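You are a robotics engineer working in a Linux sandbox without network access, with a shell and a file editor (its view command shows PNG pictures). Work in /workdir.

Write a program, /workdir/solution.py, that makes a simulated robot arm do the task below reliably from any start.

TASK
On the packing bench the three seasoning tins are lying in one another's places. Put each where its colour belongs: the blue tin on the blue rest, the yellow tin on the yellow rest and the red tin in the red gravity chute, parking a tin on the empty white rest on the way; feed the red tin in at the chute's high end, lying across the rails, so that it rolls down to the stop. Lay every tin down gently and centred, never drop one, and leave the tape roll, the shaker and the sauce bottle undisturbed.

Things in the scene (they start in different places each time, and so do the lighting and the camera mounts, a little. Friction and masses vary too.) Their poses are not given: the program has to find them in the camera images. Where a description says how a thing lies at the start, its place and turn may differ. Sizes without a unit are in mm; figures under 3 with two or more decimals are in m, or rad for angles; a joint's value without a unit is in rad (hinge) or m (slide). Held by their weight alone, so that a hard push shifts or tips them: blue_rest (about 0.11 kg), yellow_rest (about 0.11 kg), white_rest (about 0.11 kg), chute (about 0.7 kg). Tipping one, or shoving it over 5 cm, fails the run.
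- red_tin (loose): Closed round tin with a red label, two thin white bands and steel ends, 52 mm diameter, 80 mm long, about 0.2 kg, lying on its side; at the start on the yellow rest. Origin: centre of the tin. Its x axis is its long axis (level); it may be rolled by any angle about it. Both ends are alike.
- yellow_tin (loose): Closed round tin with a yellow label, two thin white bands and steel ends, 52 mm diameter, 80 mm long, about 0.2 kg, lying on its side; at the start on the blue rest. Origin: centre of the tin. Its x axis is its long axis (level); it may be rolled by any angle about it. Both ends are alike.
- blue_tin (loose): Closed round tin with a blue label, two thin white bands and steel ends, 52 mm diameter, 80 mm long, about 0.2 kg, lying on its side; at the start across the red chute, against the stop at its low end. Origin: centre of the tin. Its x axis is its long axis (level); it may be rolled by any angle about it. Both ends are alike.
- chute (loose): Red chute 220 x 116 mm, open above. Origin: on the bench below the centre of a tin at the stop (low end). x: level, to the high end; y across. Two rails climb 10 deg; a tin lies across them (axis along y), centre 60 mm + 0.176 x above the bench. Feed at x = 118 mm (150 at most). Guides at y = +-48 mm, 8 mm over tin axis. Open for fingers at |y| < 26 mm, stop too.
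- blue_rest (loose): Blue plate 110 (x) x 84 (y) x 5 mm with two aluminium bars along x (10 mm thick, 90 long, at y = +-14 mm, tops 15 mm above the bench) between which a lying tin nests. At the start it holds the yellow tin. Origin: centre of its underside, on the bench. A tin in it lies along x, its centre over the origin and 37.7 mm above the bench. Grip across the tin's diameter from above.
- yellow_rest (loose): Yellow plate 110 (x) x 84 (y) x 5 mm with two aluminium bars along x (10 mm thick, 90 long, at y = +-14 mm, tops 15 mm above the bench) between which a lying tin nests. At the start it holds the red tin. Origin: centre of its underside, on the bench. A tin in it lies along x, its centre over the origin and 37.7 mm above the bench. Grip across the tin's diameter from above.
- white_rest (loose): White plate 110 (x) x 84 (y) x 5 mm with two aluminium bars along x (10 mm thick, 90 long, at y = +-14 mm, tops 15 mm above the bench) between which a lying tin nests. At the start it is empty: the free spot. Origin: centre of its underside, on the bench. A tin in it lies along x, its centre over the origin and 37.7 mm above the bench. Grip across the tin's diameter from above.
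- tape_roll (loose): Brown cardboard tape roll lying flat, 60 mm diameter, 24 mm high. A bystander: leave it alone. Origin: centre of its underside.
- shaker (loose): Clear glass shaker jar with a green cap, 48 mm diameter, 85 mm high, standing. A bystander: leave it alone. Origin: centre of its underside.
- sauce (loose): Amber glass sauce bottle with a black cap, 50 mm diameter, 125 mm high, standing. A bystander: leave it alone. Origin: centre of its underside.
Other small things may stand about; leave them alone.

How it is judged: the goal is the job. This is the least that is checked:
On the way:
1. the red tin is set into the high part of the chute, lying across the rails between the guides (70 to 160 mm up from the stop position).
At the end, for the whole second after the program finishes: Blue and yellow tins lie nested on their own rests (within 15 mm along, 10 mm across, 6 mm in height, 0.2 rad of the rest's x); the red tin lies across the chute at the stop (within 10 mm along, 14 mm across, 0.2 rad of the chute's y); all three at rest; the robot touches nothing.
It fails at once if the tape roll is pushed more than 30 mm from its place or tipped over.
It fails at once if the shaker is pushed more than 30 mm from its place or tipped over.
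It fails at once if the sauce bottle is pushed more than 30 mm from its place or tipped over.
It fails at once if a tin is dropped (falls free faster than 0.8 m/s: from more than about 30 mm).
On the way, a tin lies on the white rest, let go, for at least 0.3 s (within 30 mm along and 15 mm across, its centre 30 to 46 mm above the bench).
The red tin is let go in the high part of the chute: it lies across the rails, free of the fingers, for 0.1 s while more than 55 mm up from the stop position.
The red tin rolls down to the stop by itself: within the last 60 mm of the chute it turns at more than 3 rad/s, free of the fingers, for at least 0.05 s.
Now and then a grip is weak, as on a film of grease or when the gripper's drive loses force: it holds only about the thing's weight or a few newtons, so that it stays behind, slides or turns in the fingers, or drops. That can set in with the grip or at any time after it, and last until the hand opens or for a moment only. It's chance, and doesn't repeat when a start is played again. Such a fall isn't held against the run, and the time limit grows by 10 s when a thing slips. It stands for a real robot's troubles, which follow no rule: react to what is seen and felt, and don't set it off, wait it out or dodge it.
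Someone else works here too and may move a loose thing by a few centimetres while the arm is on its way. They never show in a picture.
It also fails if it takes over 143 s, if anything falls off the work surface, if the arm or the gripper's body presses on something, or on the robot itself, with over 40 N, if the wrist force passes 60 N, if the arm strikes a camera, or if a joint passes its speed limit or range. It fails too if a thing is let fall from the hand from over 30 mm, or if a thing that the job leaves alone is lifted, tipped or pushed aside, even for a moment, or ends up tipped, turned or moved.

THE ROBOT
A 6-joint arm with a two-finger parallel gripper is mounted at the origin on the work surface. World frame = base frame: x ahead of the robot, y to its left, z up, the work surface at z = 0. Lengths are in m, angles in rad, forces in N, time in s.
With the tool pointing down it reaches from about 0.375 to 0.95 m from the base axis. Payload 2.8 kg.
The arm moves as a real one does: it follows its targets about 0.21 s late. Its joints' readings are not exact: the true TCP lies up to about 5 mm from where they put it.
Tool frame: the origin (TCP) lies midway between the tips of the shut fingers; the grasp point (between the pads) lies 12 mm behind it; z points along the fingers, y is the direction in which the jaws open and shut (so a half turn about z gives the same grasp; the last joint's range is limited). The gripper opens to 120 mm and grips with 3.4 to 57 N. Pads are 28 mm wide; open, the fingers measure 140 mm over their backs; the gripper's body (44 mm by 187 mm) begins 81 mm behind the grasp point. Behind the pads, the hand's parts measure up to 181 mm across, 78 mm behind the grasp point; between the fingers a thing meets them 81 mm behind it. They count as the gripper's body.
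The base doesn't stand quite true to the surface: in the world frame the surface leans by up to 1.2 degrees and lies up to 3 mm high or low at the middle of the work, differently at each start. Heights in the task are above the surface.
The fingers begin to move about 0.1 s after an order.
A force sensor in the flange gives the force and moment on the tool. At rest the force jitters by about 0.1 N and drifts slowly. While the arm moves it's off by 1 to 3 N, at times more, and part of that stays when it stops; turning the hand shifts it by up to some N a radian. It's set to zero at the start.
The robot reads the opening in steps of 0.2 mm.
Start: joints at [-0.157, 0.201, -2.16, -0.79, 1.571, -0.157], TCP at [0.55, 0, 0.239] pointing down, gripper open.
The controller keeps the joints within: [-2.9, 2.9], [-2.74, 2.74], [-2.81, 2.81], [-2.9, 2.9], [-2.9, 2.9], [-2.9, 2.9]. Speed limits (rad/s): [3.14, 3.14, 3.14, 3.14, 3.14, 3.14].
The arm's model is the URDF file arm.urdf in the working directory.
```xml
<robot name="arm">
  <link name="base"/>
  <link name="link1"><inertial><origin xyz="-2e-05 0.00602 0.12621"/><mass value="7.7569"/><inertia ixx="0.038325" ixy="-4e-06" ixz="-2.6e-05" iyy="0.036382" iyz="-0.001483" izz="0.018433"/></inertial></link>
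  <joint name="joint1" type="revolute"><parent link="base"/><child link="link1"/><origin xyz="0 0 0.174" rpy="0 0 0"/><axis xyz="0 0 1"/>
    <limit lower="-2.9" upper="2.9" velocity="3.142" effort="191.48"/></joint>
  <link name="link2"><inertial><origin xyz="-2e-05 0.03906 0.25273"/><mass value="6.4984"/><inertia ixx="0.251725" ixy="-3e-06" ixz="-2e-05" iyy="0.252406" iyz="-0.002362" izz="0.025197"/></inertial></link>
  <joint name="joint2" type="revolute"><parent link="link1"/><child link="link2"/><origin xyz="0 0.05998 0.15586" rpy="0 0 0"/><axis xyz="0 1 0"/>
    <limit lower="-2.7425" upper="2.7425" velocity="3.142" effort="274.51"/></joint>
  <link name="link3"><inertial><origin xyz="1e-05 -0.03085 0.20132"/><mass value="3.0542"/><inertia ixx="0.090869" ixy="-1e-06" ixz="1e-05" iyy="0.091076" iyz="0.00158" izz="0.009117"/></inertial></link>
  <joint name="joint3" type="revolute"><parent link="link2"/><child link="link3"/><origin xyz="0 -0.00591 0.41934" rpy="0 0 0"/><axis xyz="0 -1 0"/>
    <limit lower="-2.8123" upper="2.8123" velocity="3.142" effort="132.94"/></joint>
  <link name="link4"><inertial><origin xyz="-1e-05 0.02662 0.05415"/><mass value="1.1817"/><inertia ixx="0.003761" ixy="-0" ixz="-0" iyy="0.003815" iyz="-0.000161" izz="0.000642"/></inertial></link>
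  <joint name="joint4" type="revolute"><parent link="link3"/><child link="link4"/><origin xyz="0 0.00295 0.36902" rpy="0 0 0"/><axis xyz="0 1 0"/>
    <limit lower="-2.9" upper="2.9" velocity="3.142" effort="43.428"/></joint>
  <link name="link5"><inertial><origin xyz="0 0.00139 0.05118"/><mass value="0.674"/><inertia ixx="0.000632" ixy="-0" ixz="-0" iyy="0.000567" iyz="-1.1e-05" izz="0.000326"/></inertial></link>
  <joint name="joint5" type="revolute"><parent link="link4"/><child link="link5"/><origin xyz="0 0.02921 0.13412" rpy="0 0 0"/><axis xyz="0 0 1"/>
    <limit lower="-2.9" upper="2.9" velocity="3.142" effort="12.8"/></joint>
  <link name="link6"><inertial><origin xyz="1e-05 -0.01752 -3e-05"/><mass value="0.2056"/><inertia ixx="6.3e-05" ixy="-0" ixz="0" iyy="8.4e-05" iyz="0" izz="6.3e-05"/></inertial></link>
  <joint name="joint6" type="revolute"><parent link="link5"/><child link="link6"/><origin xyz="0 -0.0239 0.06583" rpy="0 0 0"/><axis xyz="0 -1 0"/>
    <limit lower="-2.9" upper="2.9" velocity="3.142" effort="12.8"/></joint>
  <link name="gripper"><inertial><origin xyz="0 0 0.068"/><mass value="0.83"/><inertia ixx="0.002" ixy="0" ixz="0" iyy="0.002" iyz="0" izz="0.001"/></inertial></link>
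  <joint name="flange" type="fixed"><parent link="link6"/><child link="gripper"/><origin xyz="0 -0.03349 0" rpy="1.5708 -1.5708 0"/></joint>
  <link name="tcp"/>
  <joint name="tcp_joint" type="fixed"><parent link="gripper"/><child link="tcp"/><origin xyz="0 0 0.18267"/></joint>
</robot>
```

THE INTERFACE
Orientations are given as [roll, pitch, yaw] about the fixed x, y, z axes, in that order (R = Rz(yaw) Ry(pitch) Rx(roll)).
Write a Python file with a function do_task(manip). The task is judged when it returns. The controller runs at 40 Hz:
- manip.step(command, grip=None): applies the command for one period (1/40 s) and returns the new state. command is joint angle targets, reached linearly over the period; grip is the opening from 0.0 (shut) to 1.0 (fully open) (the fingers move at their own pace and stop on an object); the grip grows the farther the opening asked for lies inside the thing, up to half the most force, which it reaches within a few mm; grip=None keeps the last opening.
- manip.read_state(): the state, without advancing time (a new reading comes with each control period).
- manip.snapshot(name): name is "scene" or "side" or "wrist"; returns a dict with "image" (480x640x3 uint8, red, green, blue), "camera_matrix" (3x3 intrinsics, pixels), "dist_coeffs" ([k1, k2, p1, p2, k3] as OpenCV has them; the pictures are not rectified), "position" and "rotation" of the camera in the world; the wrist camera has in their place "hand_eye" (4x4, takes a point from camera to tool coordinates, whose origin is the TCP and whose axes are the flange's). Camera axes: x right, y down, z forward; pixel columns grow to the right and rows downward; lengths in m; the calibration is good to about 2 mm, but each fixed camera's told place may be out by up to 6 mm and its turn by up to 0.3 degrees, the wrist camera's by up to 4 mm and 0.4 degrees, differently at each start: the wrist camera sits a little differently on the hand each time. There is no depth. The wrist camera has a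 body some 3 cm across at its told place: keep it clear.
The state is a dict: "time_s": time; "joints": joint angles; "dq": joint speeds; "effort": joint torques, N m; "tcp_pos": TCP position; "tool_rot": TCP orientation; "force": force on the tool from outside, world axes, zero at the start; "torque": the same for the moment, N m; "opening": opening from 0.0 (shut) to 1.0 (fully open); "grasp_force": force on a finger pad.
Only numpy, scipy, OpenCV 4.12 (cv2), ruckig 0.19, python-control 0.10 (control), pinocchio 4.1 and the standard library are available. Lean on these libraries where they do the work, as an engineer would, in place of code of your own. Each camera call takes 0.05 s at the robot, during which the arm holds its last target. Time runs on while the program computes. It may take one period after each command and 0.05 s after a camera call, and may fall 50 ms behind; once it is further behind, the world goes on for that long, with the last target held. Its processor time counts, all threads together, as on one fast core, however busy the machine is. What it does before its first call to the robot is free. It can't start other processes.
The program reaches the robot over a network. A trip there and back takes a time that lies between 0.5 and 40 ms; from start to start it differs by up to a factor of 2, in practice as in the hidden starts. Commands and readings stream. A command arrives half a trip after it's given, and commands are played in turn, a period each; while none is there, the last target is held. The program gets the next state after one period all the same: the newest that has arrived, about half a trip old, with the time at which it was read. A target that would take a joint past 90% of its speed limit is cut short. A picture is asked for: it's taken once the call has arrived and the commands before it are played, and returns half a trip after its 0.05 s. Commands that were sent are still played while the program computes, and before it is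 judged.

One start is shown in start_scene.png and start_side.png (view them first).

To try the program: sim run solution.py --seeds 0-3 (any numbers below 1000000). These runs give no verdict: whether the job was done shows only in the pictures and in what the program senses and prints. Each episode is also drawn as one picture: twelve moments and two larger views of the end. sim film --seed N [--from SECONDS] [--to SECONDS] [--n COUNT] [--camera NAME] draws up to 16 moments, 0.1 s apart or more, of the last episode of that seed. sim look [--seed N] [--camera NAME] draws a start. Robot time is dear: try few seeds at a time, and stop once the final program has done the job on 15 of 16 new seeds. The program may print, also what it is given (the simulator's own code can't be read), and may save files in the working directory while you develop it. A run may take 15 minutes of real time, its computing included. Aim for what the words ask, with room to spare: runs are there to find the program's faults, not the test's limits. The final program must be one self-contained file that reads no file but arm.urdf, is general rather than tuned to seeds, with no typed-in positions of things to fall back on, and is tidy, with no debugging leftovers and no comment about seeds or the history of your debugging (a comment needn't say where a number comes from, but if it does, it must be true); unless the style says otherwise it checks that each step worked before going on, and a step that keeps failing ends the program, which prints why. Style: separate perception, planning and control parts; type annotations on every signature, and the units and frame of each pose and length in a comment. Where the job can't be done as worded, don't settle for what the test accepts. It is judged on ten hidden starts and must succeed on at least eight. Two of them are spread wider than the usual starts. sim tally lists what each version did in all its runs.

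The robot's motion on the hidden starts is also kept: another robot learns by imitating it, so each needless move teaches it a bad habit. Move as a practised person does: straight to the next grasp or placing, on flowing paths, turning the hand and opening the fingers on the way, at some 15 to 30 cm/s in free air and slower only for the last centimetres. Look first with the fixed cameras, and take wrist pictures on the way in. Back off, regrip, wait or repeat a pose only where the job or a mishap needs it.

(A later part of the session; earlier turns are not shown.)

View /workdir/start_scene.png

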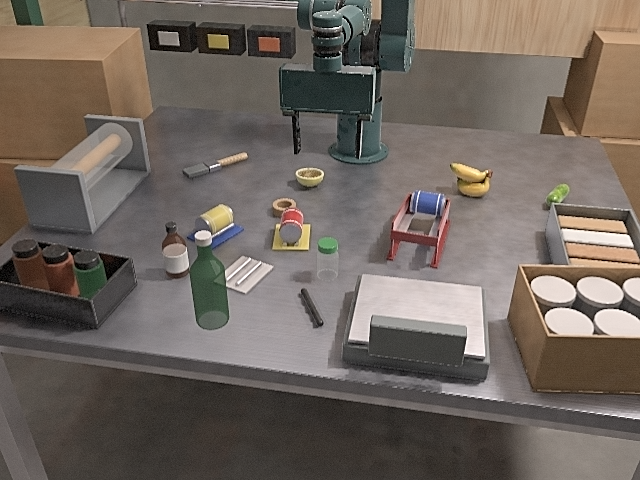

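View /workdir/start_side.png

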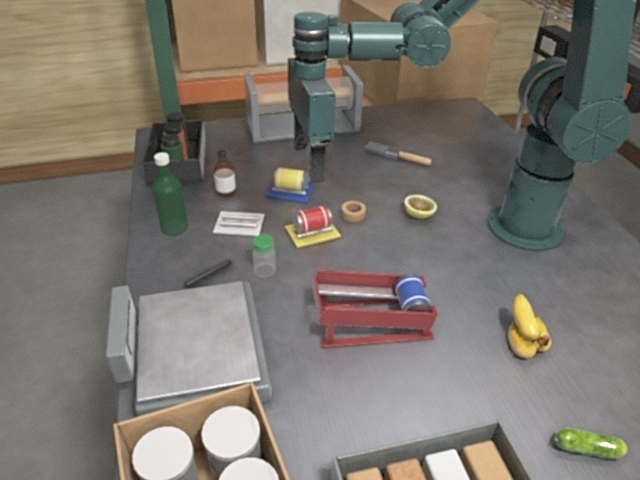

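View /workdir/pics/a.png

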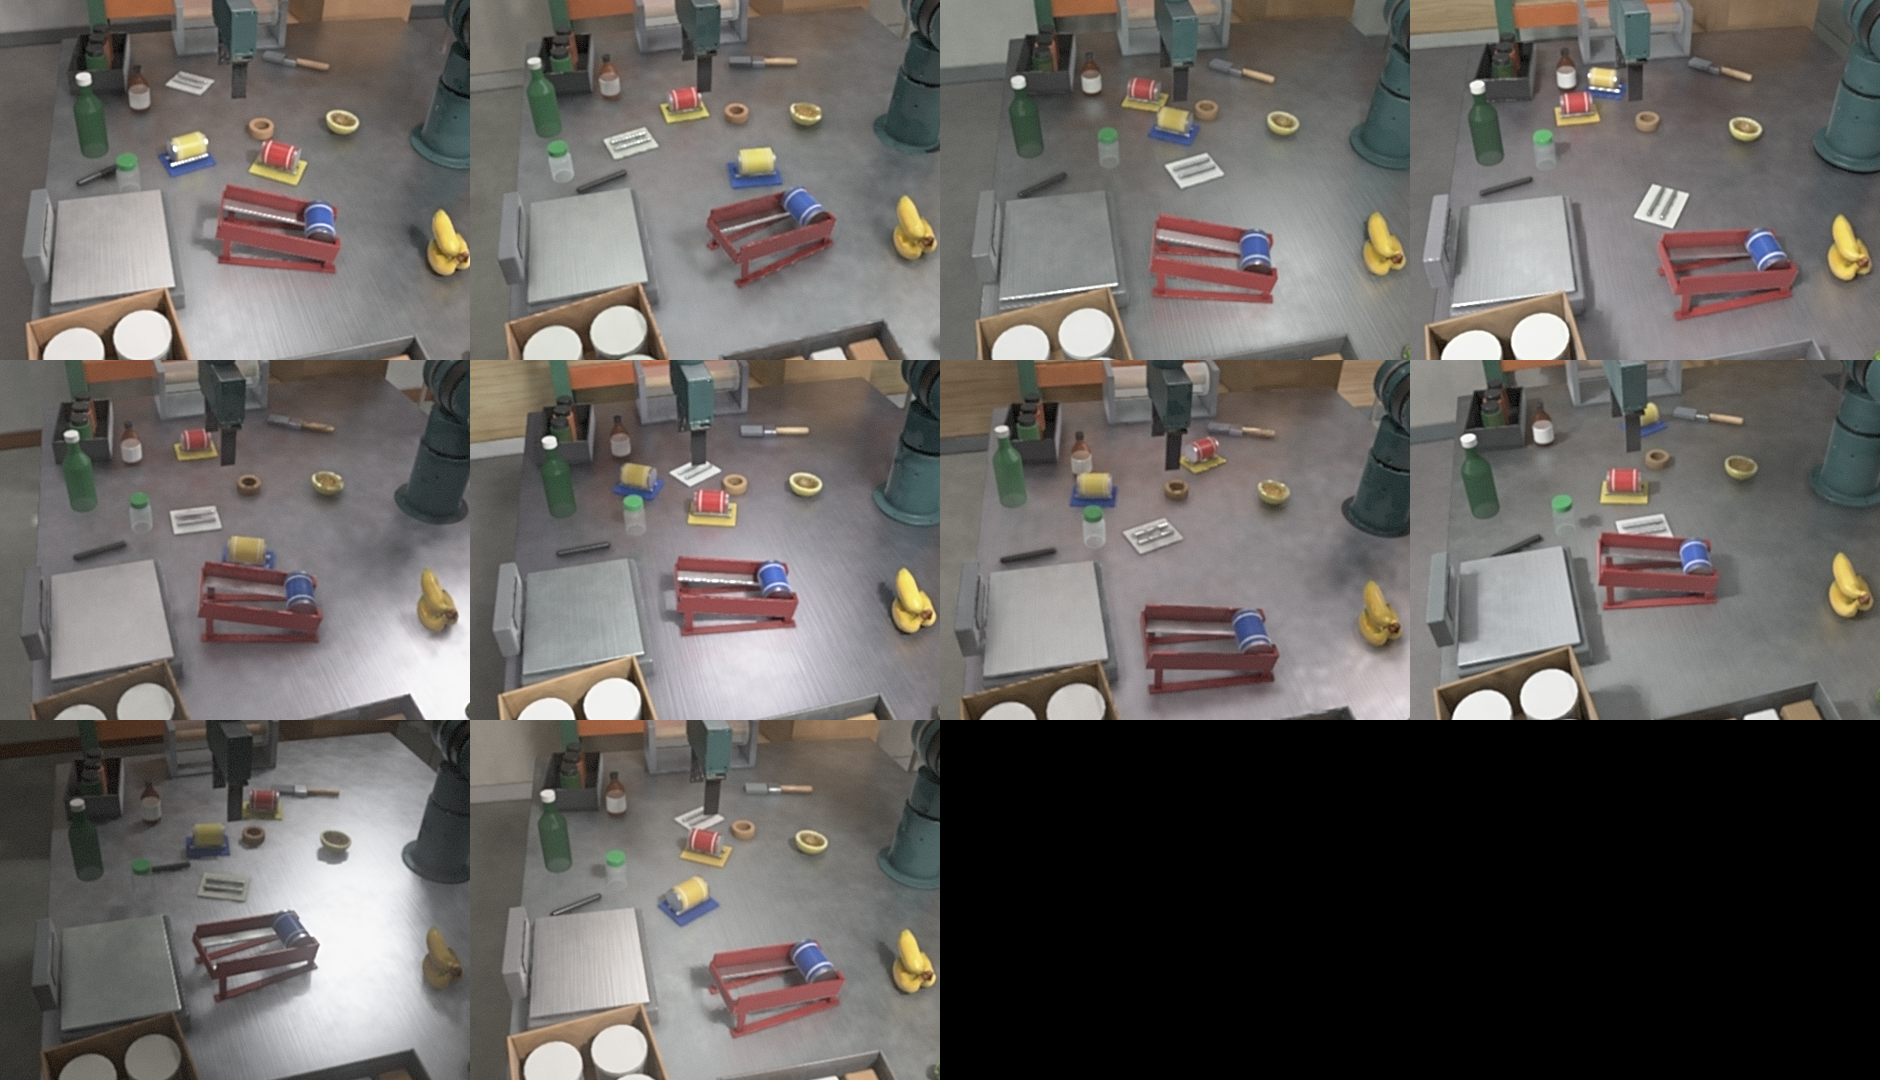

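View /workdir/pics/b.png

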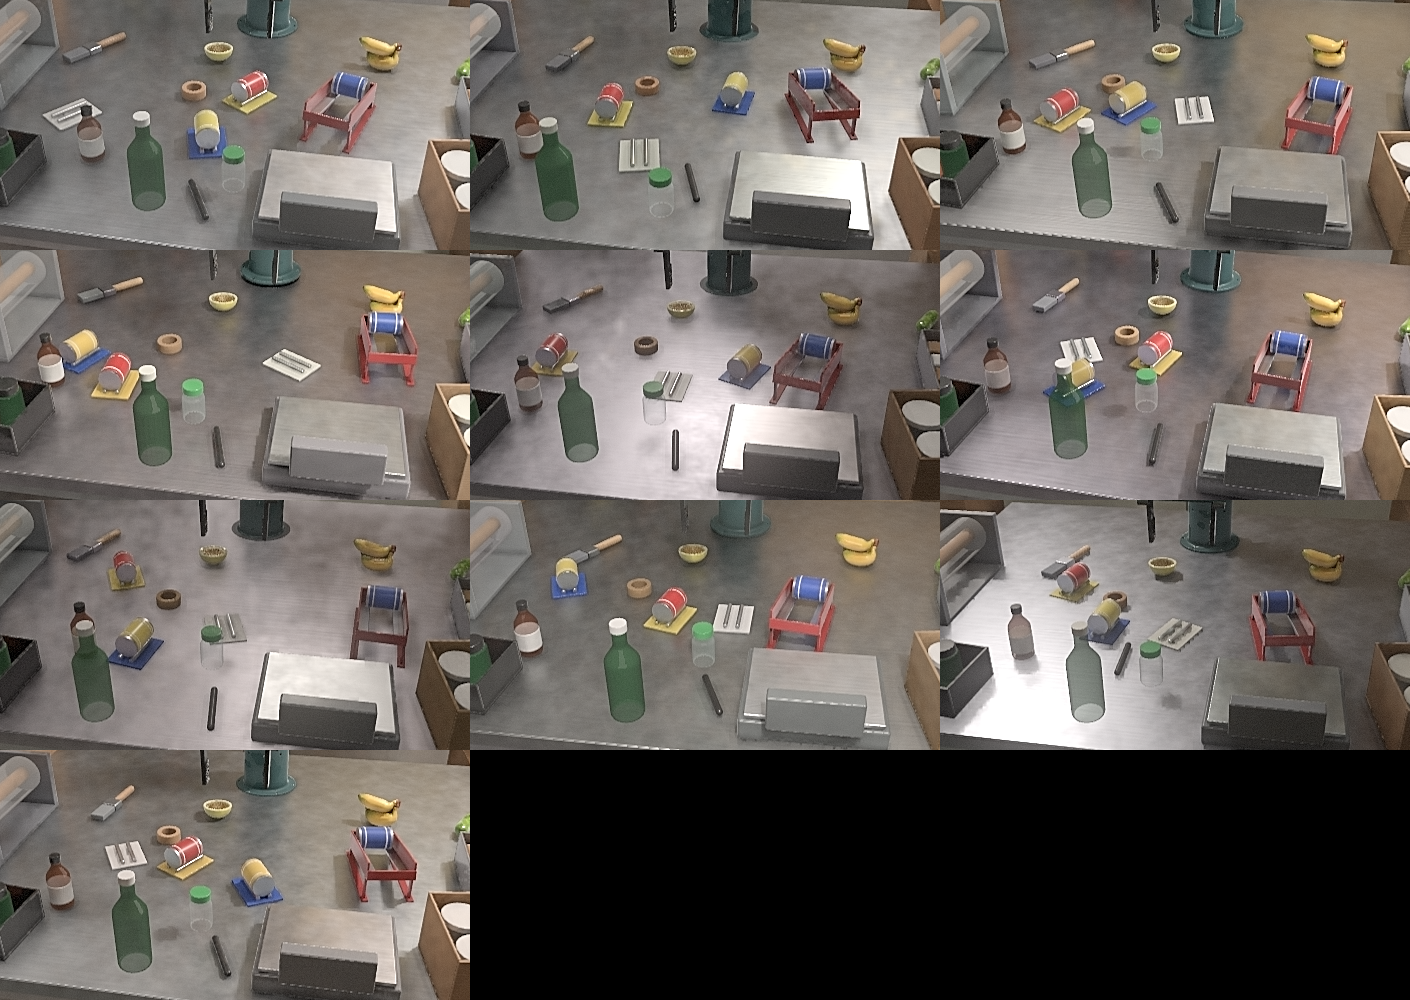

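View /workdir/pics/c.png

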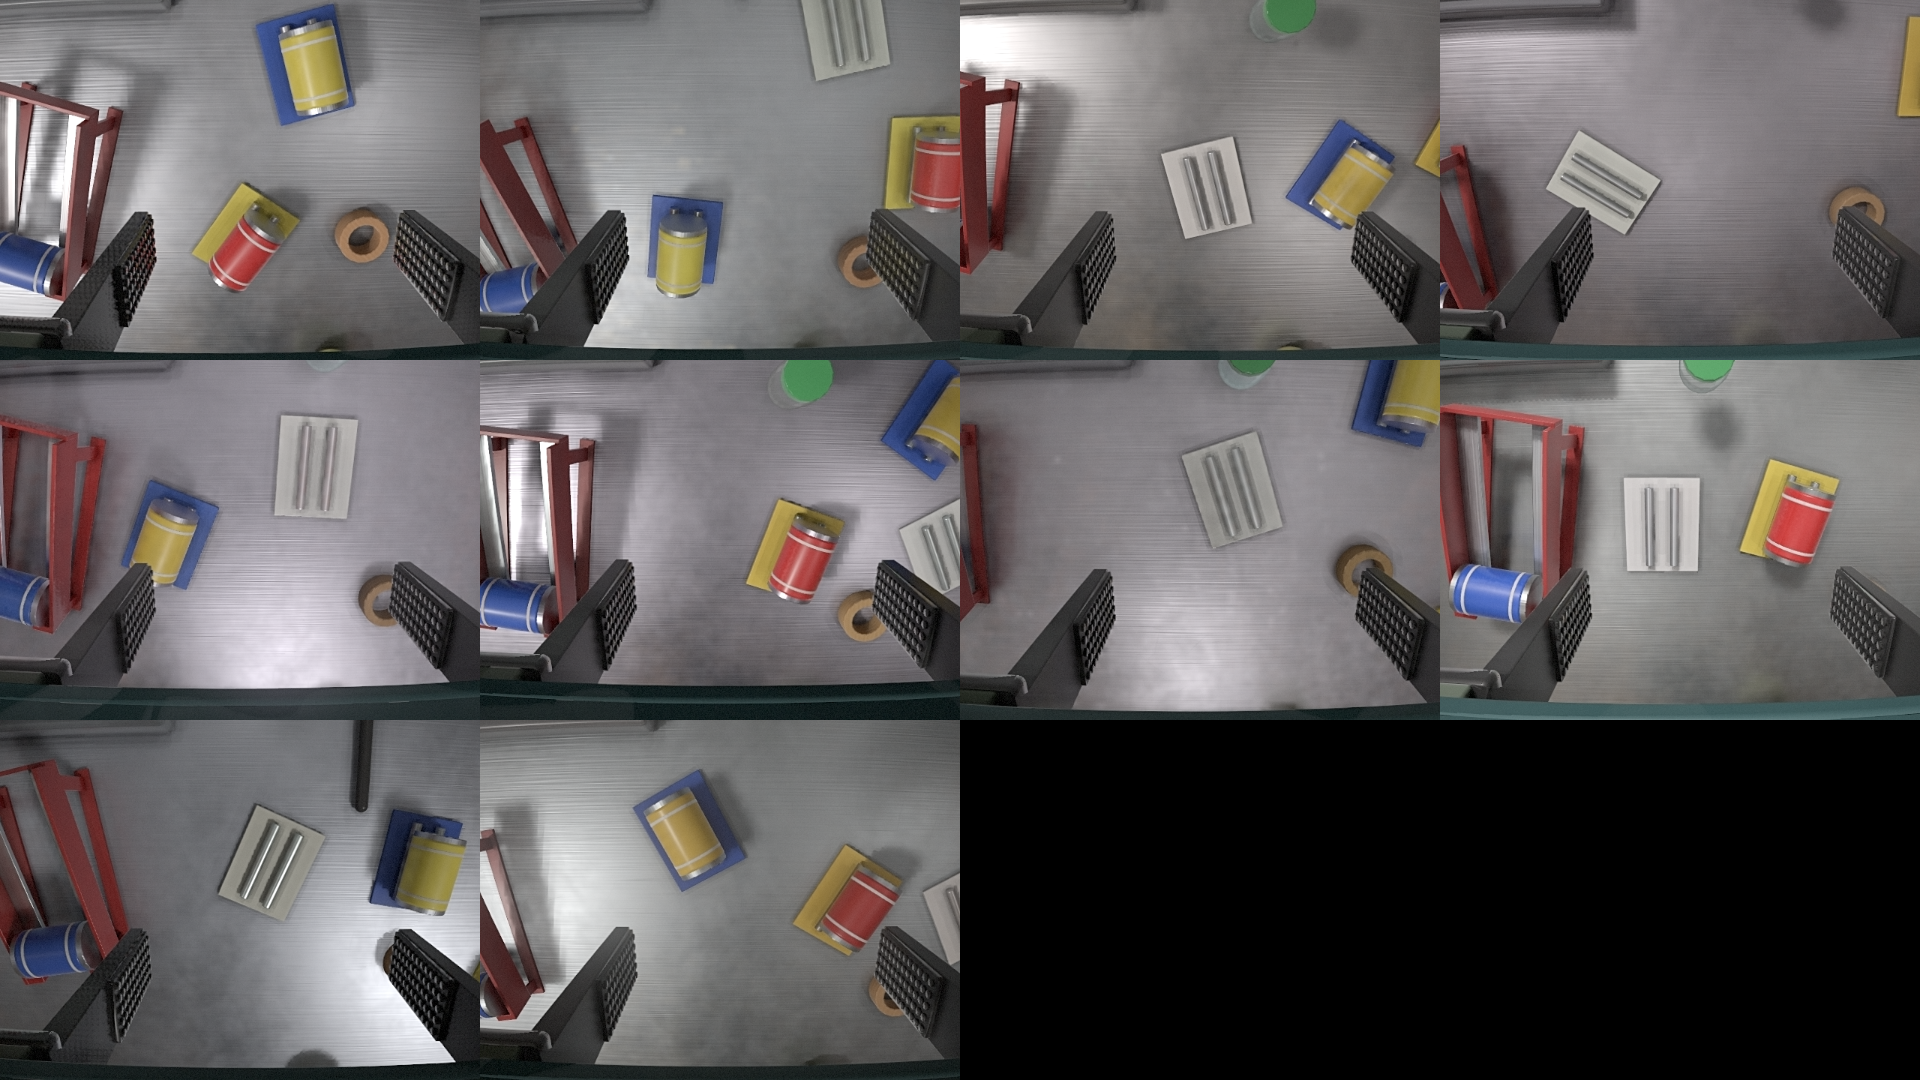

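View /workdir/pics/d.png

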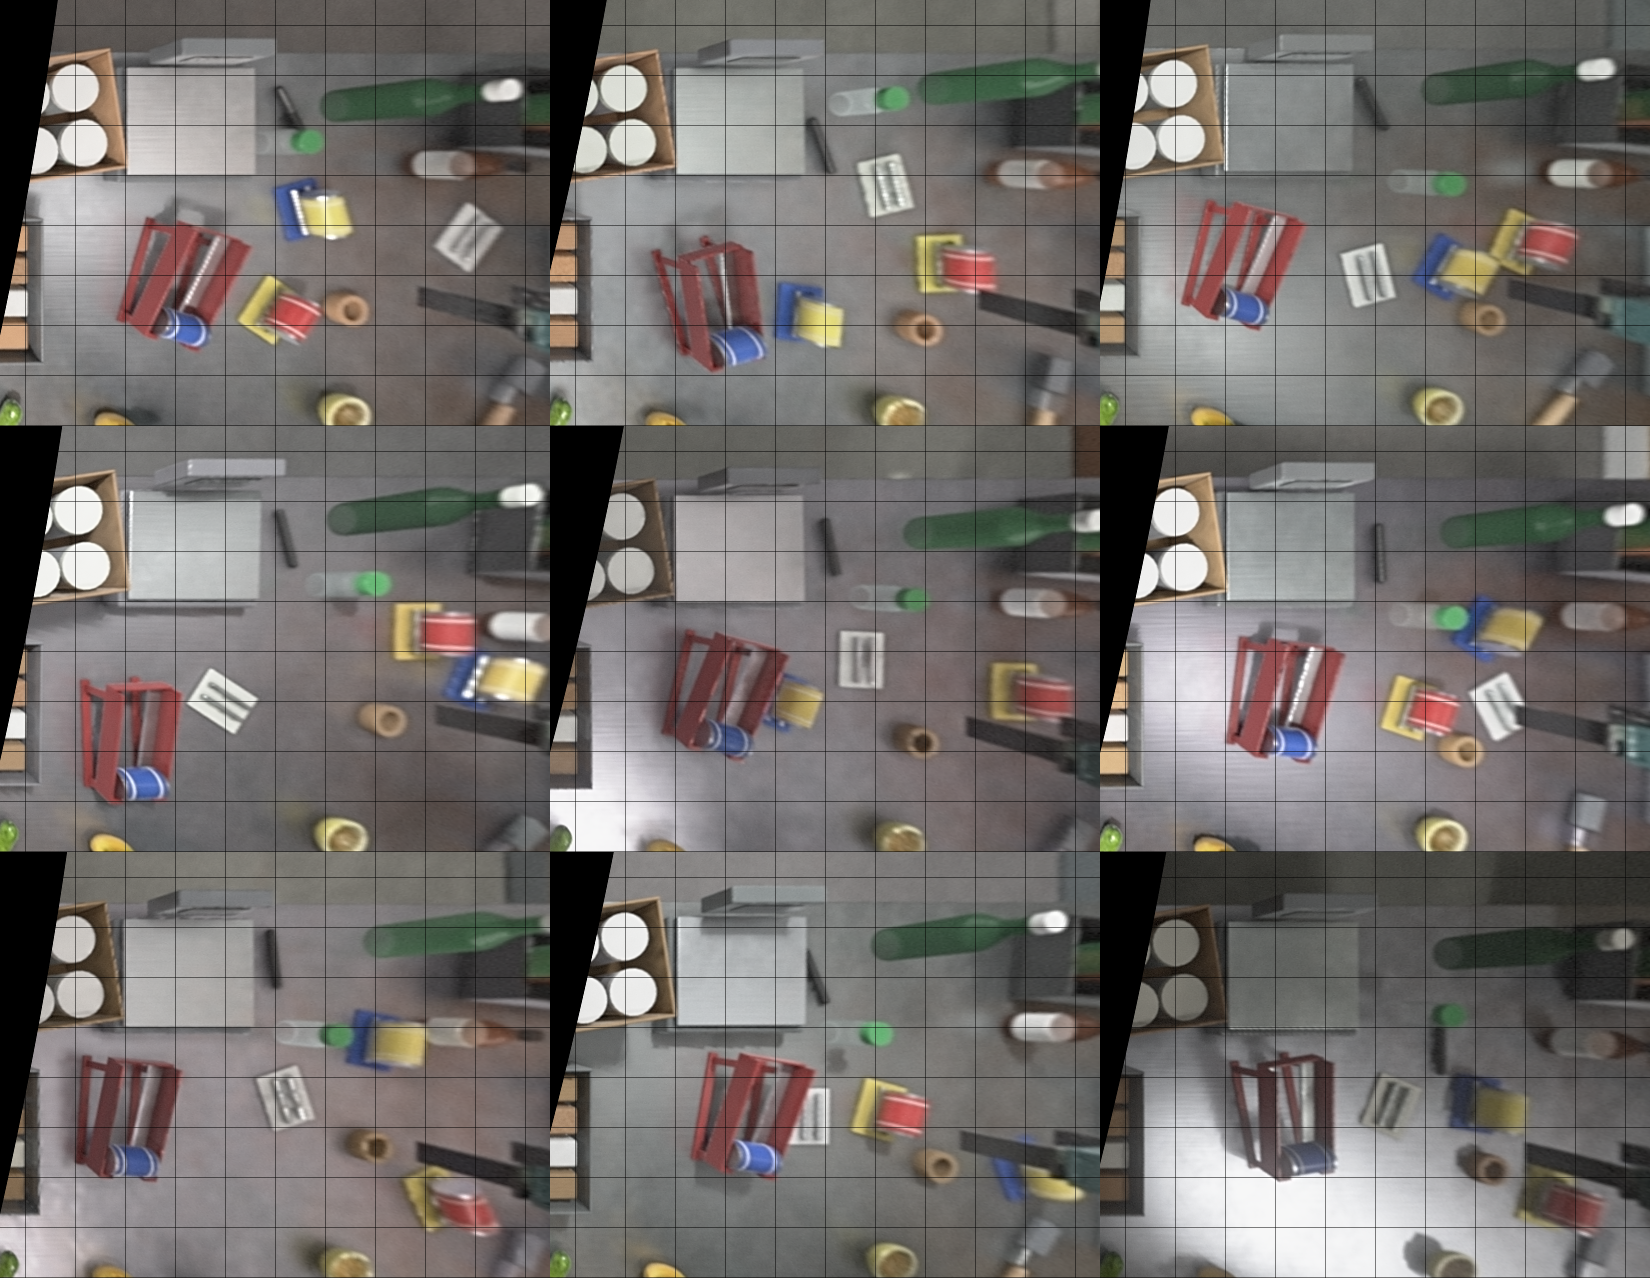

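```bash
cd /workdir; cat > explore.py <<'E'
import pickle, time, numpy as np, pinocchio as pin
from scipy.spatial.transform import Rotation as R
m=pin.buildModelFromUrdf('arm.urdf'); dat=m.createData(); F=m.getFrameId('tcp')
def ik(p,Rm,q):
    q=q.copy()
    for _ in range(6):
        J=pin.computeFrameJacobian(m,dat,q,F,pin.LOCAL_WORLD_ALIGNED); pin.framesForwardKinematics(m,dat,q); T=dat.oMf[F]
        q+=np.linalg.solve(J,np.r_[p-T.translation,pin.log3(Rm@T.rotation.T)])
    return q
def do_task(manip):
    log=[];pics=[]
    s=manip.read_state(); S={'q':np.array(s['joints']),'x':np.r_[s['tcp_pos'],0,0,0.]}
    def step(g=None):
        x=S['x'];S['q']=ik(x[:3],R.from_euler('xyz',[np.pi+x[4],x[5],x[3]]).as_matrix(),S['q'])
        s=manip.step(S['q'],g); log.append((S['q'].copy(),x.copy(),g,s))
    def snap(n='wrist',tag=''):
        a=manip.read_state();p=manip.snapshot(n);b=manip.read_state();pics.append((n,tag,p,a,b,len(log)))
    def go(x,T,g=None,at=()):
        x=np.r_[x,np.zeros(6-len(x))];x0=S['x'].copy();n=int(T*40)
        for i in range(1,n+1):
            u=i/n;S['x']=x0+(x-x0)*(10*u**3-15*u**4+6*u**5);step(g)
            if i in at: snap(tag='moving')
    def wait(T,g=None):
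        for _ in range(int(T*40)): step(g)
    wait(.6);snap(tag='still');snap('scene');snap('side')
    wait(.8,.65);snap(tag='still');wait(.8,.43);snap(tag='still');wait(1,0.);snap(tag='still');wait(1,1.)
    go([.60,-.03,.20,0],1.0);wait(.7);snap(tag='still')
    go([.48,.10,.20,0],1.2,at=(16,26,36));wait(.7);snap(tag='still')
    for x in ([.62,.21,.22,-.3],[.58,.22,.2,1.25],[.62,.30,.17,1.25],[.60,.12,.17,1.25],[.55,.12,.2,0,.5,0],[.50,.24,.19,-1.3],[.66,.2,.17,-.3,0,.45]):
        go(x,1.8,.65);wait(.6);snap(tag='still')
    pickle.dump((log,pics),open('data/explore.pkl','wb'))
E
sim run explore.py --seeds 0; cat > v.py <<'E'
import pickle,cv2,numpy as np
np.set_printoptions(precision=4,suppress=True,linewidth=200)
log,pics=pickle.load(open('data/explore.pkl','rb'))
for i,(n,t,p,a,b,k) in enumerate(pics):
    print(i,n,t,list(p.keys()) if i==0 else '',round(a['time_s'],4),round(b['time_s'],4),round(log[min(k,len(log)-1)][3]['time_s'],4),log[k-1][0]-a['joints'],log[k-1][1][:3]-a['tcp_pos'],a['force'],round(a['opening'],3))
    cv2.imwrite(f'pics/e{i}.png',p['image'][:,:,::-1])
for q,x,g,s in log[22:40]: print(round(s['time_s'],3),g,round(s['opening'],3),s['grasp_force'])
for q,x,g,s in log[165:310:2]: print(round(s['time_s'],3),x[:3],s['tcp_pos'],s['force'])
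L=[p[2]['image'] for p in pics[-7:]]+[pics[4][2]['image'],pics[5][2]['image']]
cv2.imwrite('pics/a.png',np.vstack([np.hstack(L[i:i+3]) for i in (0,3,6)])[:,:,::-1])
E
python3 v.py
```

View /workdir/pics/a.png

```text
seed 0: ran (27.27 s)
  peaks (forces smoothed over 0.04 s; joint_speed as a share of its limit): {'wrist_N': 1.5, 'joint_speed': 0.56}
seed 0 drawn, picture: /workdir/pics/film_11_0.png
1 run
0 wrist still ['image', 'camera_matrix', 'dist_coeffs', 'hand_eye'] 0.5917 0.675 0.8417 [-0.      0.0002 -0.0003 -0.0014 -0.      0.0001] [ 0.0001 -0.      0.    ] [-0.4812 -0.0164 -0.2564] 1.0
1 scene   0.675 0.7417 0.8417 [-0.      0.0002 -0.0002 -0.0009 -0.0001  0.0001] [ 0.0001 -0.     -0.    ] [-0.243  -0.2277  0.2091] 1.0
2 side   0.7417 0.8167 0.8417 [-0.      0.0002 -0.0001 -0.0006 -0.      0.0001] [ 0.0001 -0.     -0.    ] [-0.0966 -0.195  -0.2278] 1.0
3 wrist still  1.6167 1.6917 1.7167 [-0.      0.0002 -0.     -0.     -0.      0.0001] [-0.     -0.     -0.0001] [-0.0751 -0.4701  0.0118] 0.65
4 wrist still  2.4917 2.5667 2.5917 [-0.      0.0002 -0.     -0.     -0.      0.0001] [-0.     -0.     -0.0001] [ 0.0702 -0.4049 -0.1757] 0.429
5 wrist still  3.5667 3.65 3.675 [-0.      0.0002  0.     -0.     -0.      0.0001] [-0.     -0.     -0.0001] [ 0.1712 -0.1846  0.0631] 0.004
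6 wrist still  6.35 6.425 6.45 [-0.0001  0.0002  0.0001  0.     -0.     -0.    ] [ 0.     -0.0001 -0.0001] [-0.0814  0.5657  0.1407] 1.0
7 wrist moving  6.825 6.9 6.925 [ 0.037  -0.0433 -0.0659 -0.0212  0.0005  0.0327] [-0.0228  0.0259  0.0007] [ 1.6626 -1.4289  0.2406] 1.0
8 wrist moving  7.15 7.225 7.25 [ 0.0653 -0.064  -0.0972 -0.0326  0.0001  0.0639] [-0.0371  0.0399 -0.0001] [0.9759 0.1249 1.4488] 1.0
9 wrist moving  7.475 7.55 7.575 [ 0.0647 -0.0503 -0.0733 -0.0214  0.      0.0643] [-0.0323  0.0338 -0.0007] [-0.0879  0.5009  0.1758] 1.0
10 wrist still  8.55 8.6333 8.6583 [ 0.0002 -0.0001 -0.0001  0.     -0.0001  0.    ] [-0.0001  0.0001 -0.    ] [-0.1834 -0.0577  0.1896] 1.0
11 wrist still  11.0333 11.1083 11.1333 [ 0.0001  0.0001  0.0003  0.0001 -0.0001  0.    ] [0.0001 0.0001 0.    ] [ 1.3913 -0.6768  0.2494] 0.65
12 wrist still  13.5083 13.5833 13.6083 [ 0.     -0.0004 -0.0006 -0.0008 -0.     -0.0004] [-0.0001 -0.      0.0001] [-7.1243 -2.9277  0.0053] 0.65
13 wrist still  15.9833 16.0583 16.0833 [ 0.0001  0.0001  0.0001  0.     -0.      0.    ] [-0.  0. -0.] [-6.6073 -2.8822 -0.1308] 0.65
14 wrist still  18.4583 18.5333 18.5583 [-0.0002 -0.     -0.0001 -0.     -0.     -0.    ] [-0.     -0.0001 -0.    ] [-6.6703 -2.8983  0.067 ] 0.65
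15 wrist still  20.9333 21.0167 21.0417 [-0.0001  0.     -0.0004 -0.0005  0.0005  0.0002] [-0.0001  0.     -0.    ] [ 0.3504 -0.3641  2.698 ] 0.65
16 wrist still  23.4167 23.4917 23.5167 [ 0.0003 -0.      0.0008  0.001  -0.0005  0.0002] [0.0001 0.0001 0.0001] [ 4.788  -5.4506  0.0186] 0.65
17 wrist still  25.8917 25.9667 25.8917 [-0.0002  0.0004  0.0005  0.0003 -0.0002 -0.0003] [ 0.0001 -0.0001 -0.0001] [1.1314 0.088  0.1262] 0.65
0.567 None 1.0 0.0
0.592 None 1.0 0.0
0.842 0.65 1.0 0.0
0.867 0.65 1.0 0.0
0.892 0.65 1.0 0.0
0.917 0.65 1.0 0.0
0.942 0.65 1.0 0.0
0.967 0.65 0.982 0.0
0.992 0.65 0.948 0.0
1.017 0.65 0.903 0.0
1.042 0.65 0.852 0.0
1.067 0.65 0.799 0.0
1.092 0.65 0.743 0.0
1.117 0.65 0.705 0.0
1.142 0.65 0.683 0.0
1.167 0.65 0.669 0.0
1.192 0.65 0.661 0.0
1.217 0.65 0.656 0.0
4.6 [0.5456 0.0008 0.2344] [0.5456 0.0008 0.2345] [ 0.2755  0.0249 -0.0909]
4.65 [0.5456 0.0008 0.2344] [0.5456 0.0008 0.2345] [ 0.3032  0.1058 -0.0506]
4.7 [0.5456 0.0007 0.2344] [0.5456 0.0008 0.2345] [0.0218 0.1244 0.0155]
4.75 [0.546  0.0005 0.2341] [0.5456 0.0008 0.2345] [ 0.2093 -0.3561  0.2774]
4.8 [ 0.547  -0.0001  0.2335] [0.5456 0.0008 0.2345] [ 0.3321  0.0009 -0.1721]
4.85 [ 0.5487 -0.001   0.2324] [0.5456 0.0008 0.2345] [ 0.1766 -0.3839 -0.1563]
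4.9 [ 0.5512 -0.0024  0.2309] [0.5456 0.0008 0.2345] [ 0.1872 -0.0108 -0.2796]
4.95 [ 0.5545 -0.0043  0.2288] [0.5459 0.0007 0.2348] [ 0.1011  0.2206 -0.3521]
5.0 [ 0.5584 -0.0065  0.2263] [0.5466 0.0007 0.2348] [-0.123  -0.0712  1.0368]
5.05 [ 0.5629 -0.009   0.2235] [0.5471 0.0006 0.2327] [-0.7717  0.3096  0.3347]
5.1 [ 0.5677 -0.0118  0.2204] [ 0.5486 -0.0006  0.2301] [-1.823   0.6224 -1.0932]
5.15 [ 0.5728 -0.0146  0.2172] [ 0.5522 -0.0025  0.2284] [-2.2948 -0.0942 -0.6791]
5.2 [ 0.5779 -0.0175  0.214 ] [ 0.5567 -0.0048  0.2267] [-0.388  -0.4855 -0.3953]
5.25 [ 0.5827 -0.0202  0.2109] [ 0.5611 -0.0074  0.2242] [-0.5969 -1.512   0.6538]
5.3 [ 0.5872 -0.0228  0.2081] [ 0.5656 -0.0101  0.2213] [ 0.4974  0.1724 -0.5117]
5.35 [ 0.5911 -0.025   0.2056] [ 0.5703 -0.0129  0.2182] [-0.0807  0.4691  1.27  ]
5.4 [ 0.5944 -0.0268  0.2036] [ 0.575  -0.0157  0.2151] [-0.9161  0.8468 -1.1989]
5.45 [ 0.5968 -0.0282  0.202 ] [ 0.5796 -0.0184  0.2122] [-0.5463  0.1838  0.506 ]
5.5 [ 0.5986 -0.0292  0.2009] [ 0.5838 -0.0209  0.2095] [-0.848  -0.4097 -0.1816]
5.55 [ 0.5995 -0.0297  0.2003] [ 0.5876 -0.0231  0.207 ] [-0.0577  0.5979  1.2306]
5.6 [ 0.5999 -0.03    0.2   ] [ 0.5908 -0.025   0.205 ] [-0.4636  0.2054  0.2938]
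5.65 [ 0.6  -0.03  0.2 ] [ 0.5935 -0.0265  0.2033] [-0.6497  0.1746  0.484 ]
5.7 [ 0.6  -0.03  0.2 ] [ 0.5955 -0.0276  0.2021] [-0.1612 -0.1233  0.06  ]
5.75 [ 0.6  -0.03  0.2 ] [ 0.5969 -0.0284  0.2013] [ 0.1831 -0.1149  0.2703]
5.8 [ 0.6  -0.03  0.2 ] [ 0.5979 -0.0289  0.2009] [-0.1182  0.4088 -0.0806]
5.85 [ 0.6  -0.03  0.2 ] [ 0.5986 -0.0292  0.2006] [-0.0818  0.3555 -0.1415]
5.9 [ 0.6  -0.03  0.2 ] [ 0.5991 -0.0295  0.2005] [-0.1657 -0.0093  0.3537]
5.95 [ 0.6  -0.03  0.2 ] [ 0.5994 -0.0296  0.2004] [0.2437 0.1011 0.0705]
6.0 [ 0.6  -0.03  0.2 ] [ 0.5996 -0.0297  0.2004] [0.2846 0.4139 0.3545]
6.05 [ 0.6  -0.03  0.2 ] [ 0.5998 -0.0298  0.2003] [-0.3003  0.2128  0.196 ]
6.1 [ 0.6  -0.03  0.2 ] [ 0.5998 -0.0298  0.2002] [-0.1863  0.7973  0.154 ]
6.15 [ 0.6  -0.03  0.2 ] [ 0.5999 -0.0299  0.2002] [-0.0017  0.3496 -0.1673]
6.2 [ 0.6  -0.03  0.2 ] [ 0.5999 -0.0299  0.2002] [-0.1221  0.5072  0.0751]
6.25 [ 0.6  -0.03  0.2 ] [ 0.6    -0.0299  0.2001] [-0.2873  0.455  -0.0106]
6.3 [ 0.6  -0.03  0.2 ] [ 0.6    -0.0299  0.2001] [-0.2973  0.3517 -0.0985]
6.35 [ 0.6  -0.03  0.2 ] [ 0.6    -0.0299  0.2001] [-0.0814  0.5657  0.1407]
6.475 [ 0.5999 -0.0299  0.2   ] [ 0.6  -0.03  0.2 ] [-0.2783  0.8604  0.2665]
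6.525 [ 0.5994 -0.0293  0.2   ] [ 0.6  -0.03  0.2 ] [-0.2878  0.4462 -0.2484]
6.575 [ 0.5981 -0.0279  0.2   ] [ 0.6  -0.03  0.2 ] [-0.2222  0.4014 -0.1859]
6.625 [ 0.5957 -0.0254  0.2   ] [ 0.6  -0.03  0.2 ] [-0.4694  0.4606  0.0644]
6.675 [ 0.5923 -0.0216  0.2   ] [ 0.6  -0.03  0.2 ] [-0.3476  0.4766 -0.0399]
6.725 [ 0.5876 -0.0165  0.2   ] [ 0.6004 -0.03    0.2003] [0.233  0.3544 0.0493]
6.775 [ 0.5817 -0.0102  0.2   ] [ 0.6005 -0.0301  0.2006] [ 0.6783 -0.3702  0.795 ]
6.825 [ 0.5748 -0.0027  0.2   ] [ 0.5977 -0.0286  0.1993] [ 1.6626 -1.4289  0.2406]
6.95 [0.567  0.0058 0.2   ] [ 0.5861 -0.0165  0.1983] [-0.8633  0.1764  0.6367]
7.0 [0.5584 0.0151 0.2   ] [ 0.5825 -0.0119  0.199 ] [0.0166 0.4732 0.1297]
7.05 [0.5493 0.0249 0.2   ] [ 0.5789 -0.0077  0.1996] [ 0.6058 -1.5864  0.8857]
7.1 [0.54  0.035 0.2  ] [ 0.574  -0.0018  0.2   ] [0.8859 0.1149 1.0439]
7.15 [0.5307 0.0451 0.2   ] [0.5677 0.0053 0.2001] [0.9759 0.1249 1.4488]
7.275 [0.5216 0.0549 0.2   ] [0.5493 0.026  0.2003] [-0.7192  0.3888 -0.7493]
7.325 [0.513  0.0642 0.2   ] [0.5433 0.0323 0.2003] [ 0.6636  0.5708 -0.0363]
7.375 [0.5052 0.0727 0.2   ] [0.5378 0.0382 0.2006] [ 1.2307 -0.4656  0.0418]
7.425 [0.4983 0.0802 0.2   ] [0.5316 0.0453 0.2007] [-0.5358  0.6533  0.1725]
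7.475 [0.4924 0.0865 0.2   ] [0.5247 0.0527 0.2007] [-0.0879  0.5009  0.1758]
7.6 [0.4877 0.0916 0.2   ] [0.5077 0.0712 0.2007] [-0.4166  1.0133 -0.5083]
7.65 [0.4843 0.0954 0.2   ] [0.5028 0.0764 0.2007] [-0.8956 -0.2712 -0.0537]
7.7 [0.4819 0.0979 0.2   ] [0.4987 0.0807 0.2008] [-0.0589  0.395  -0.5829]
7.75 [0.4806 0.0993 0.2   ] [0.4948 0.085  0.2007] [-0.6724  0.3335  0.3914]
7.8 [0.4801 0.0999 0.2   ] [0.4911 0.0888 0.2005] [0.2121 0.7284 0.191 ]
7.85 [0.48 0.1  0.2 ] [0.4879 0.092  0.2004] [0.3466 0.3609 0.3484]
7.9 [0.48 0.1  0.2 ] [0.4855 0.0945 0.2003] [-0.1612  1.038   0.378 ]
7.95 [0.48 0.1  0.2 ] [0.4837 0.0964 0.2003] [-0.4262  0.3997  0.2219]
8.0 [0.48 0.1  0.2 ] [0.4826 0.0976 0.2003] [-0.4564  0.0991  0.2354]
8.05 [0.48 0.1  0.2 ] [0.4818 0.0984 0.2002] [ 0.1961  0.675  -0.2463]
8.1 [0.48 0.1  0.2 ] [0.4813 0.0989 0.2002] [0.4924 0.6259 0.4141]
8.15 [0.48 0.1  0.2 ] [0.4809 0.0992 0.2001] [-0.0102  0.229   0.2202]
8.2 [0.48 0.1  0.2 ] [0.4806 0.0994 0.2001] [0.163  0.0348 0.1351]
8.25 [0.48 0.1  0.2 ] [0.4805 0.0996 0.2001] [ 0.0706 -0.2981  0.515 ]
8.3 [0.48 0.1  0.2 ] [0.4803 0.0997 0.2   ] [ 0.301  -0.051   0.1066]
8.35 [0.48 0.1  0.2 ] [0.4803 0.0998 0.2   ] [-0.224  -0.3468  0.7755]
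8.4 [0.48 0.1  0.2 ] [0.4802 0.0998 0.2   ] [-0.0506 -0.3313  0.3315]
8.45 [0.48 0.1  0.2 ] [0.4801 0.0999 0.2   ] [-0.0011  0.093   0.6839]
8.5 [0.48 0.1  0.2 ] [0.4801 0.0999 0.2   ] [0.2761 0.068  0.3022]
```

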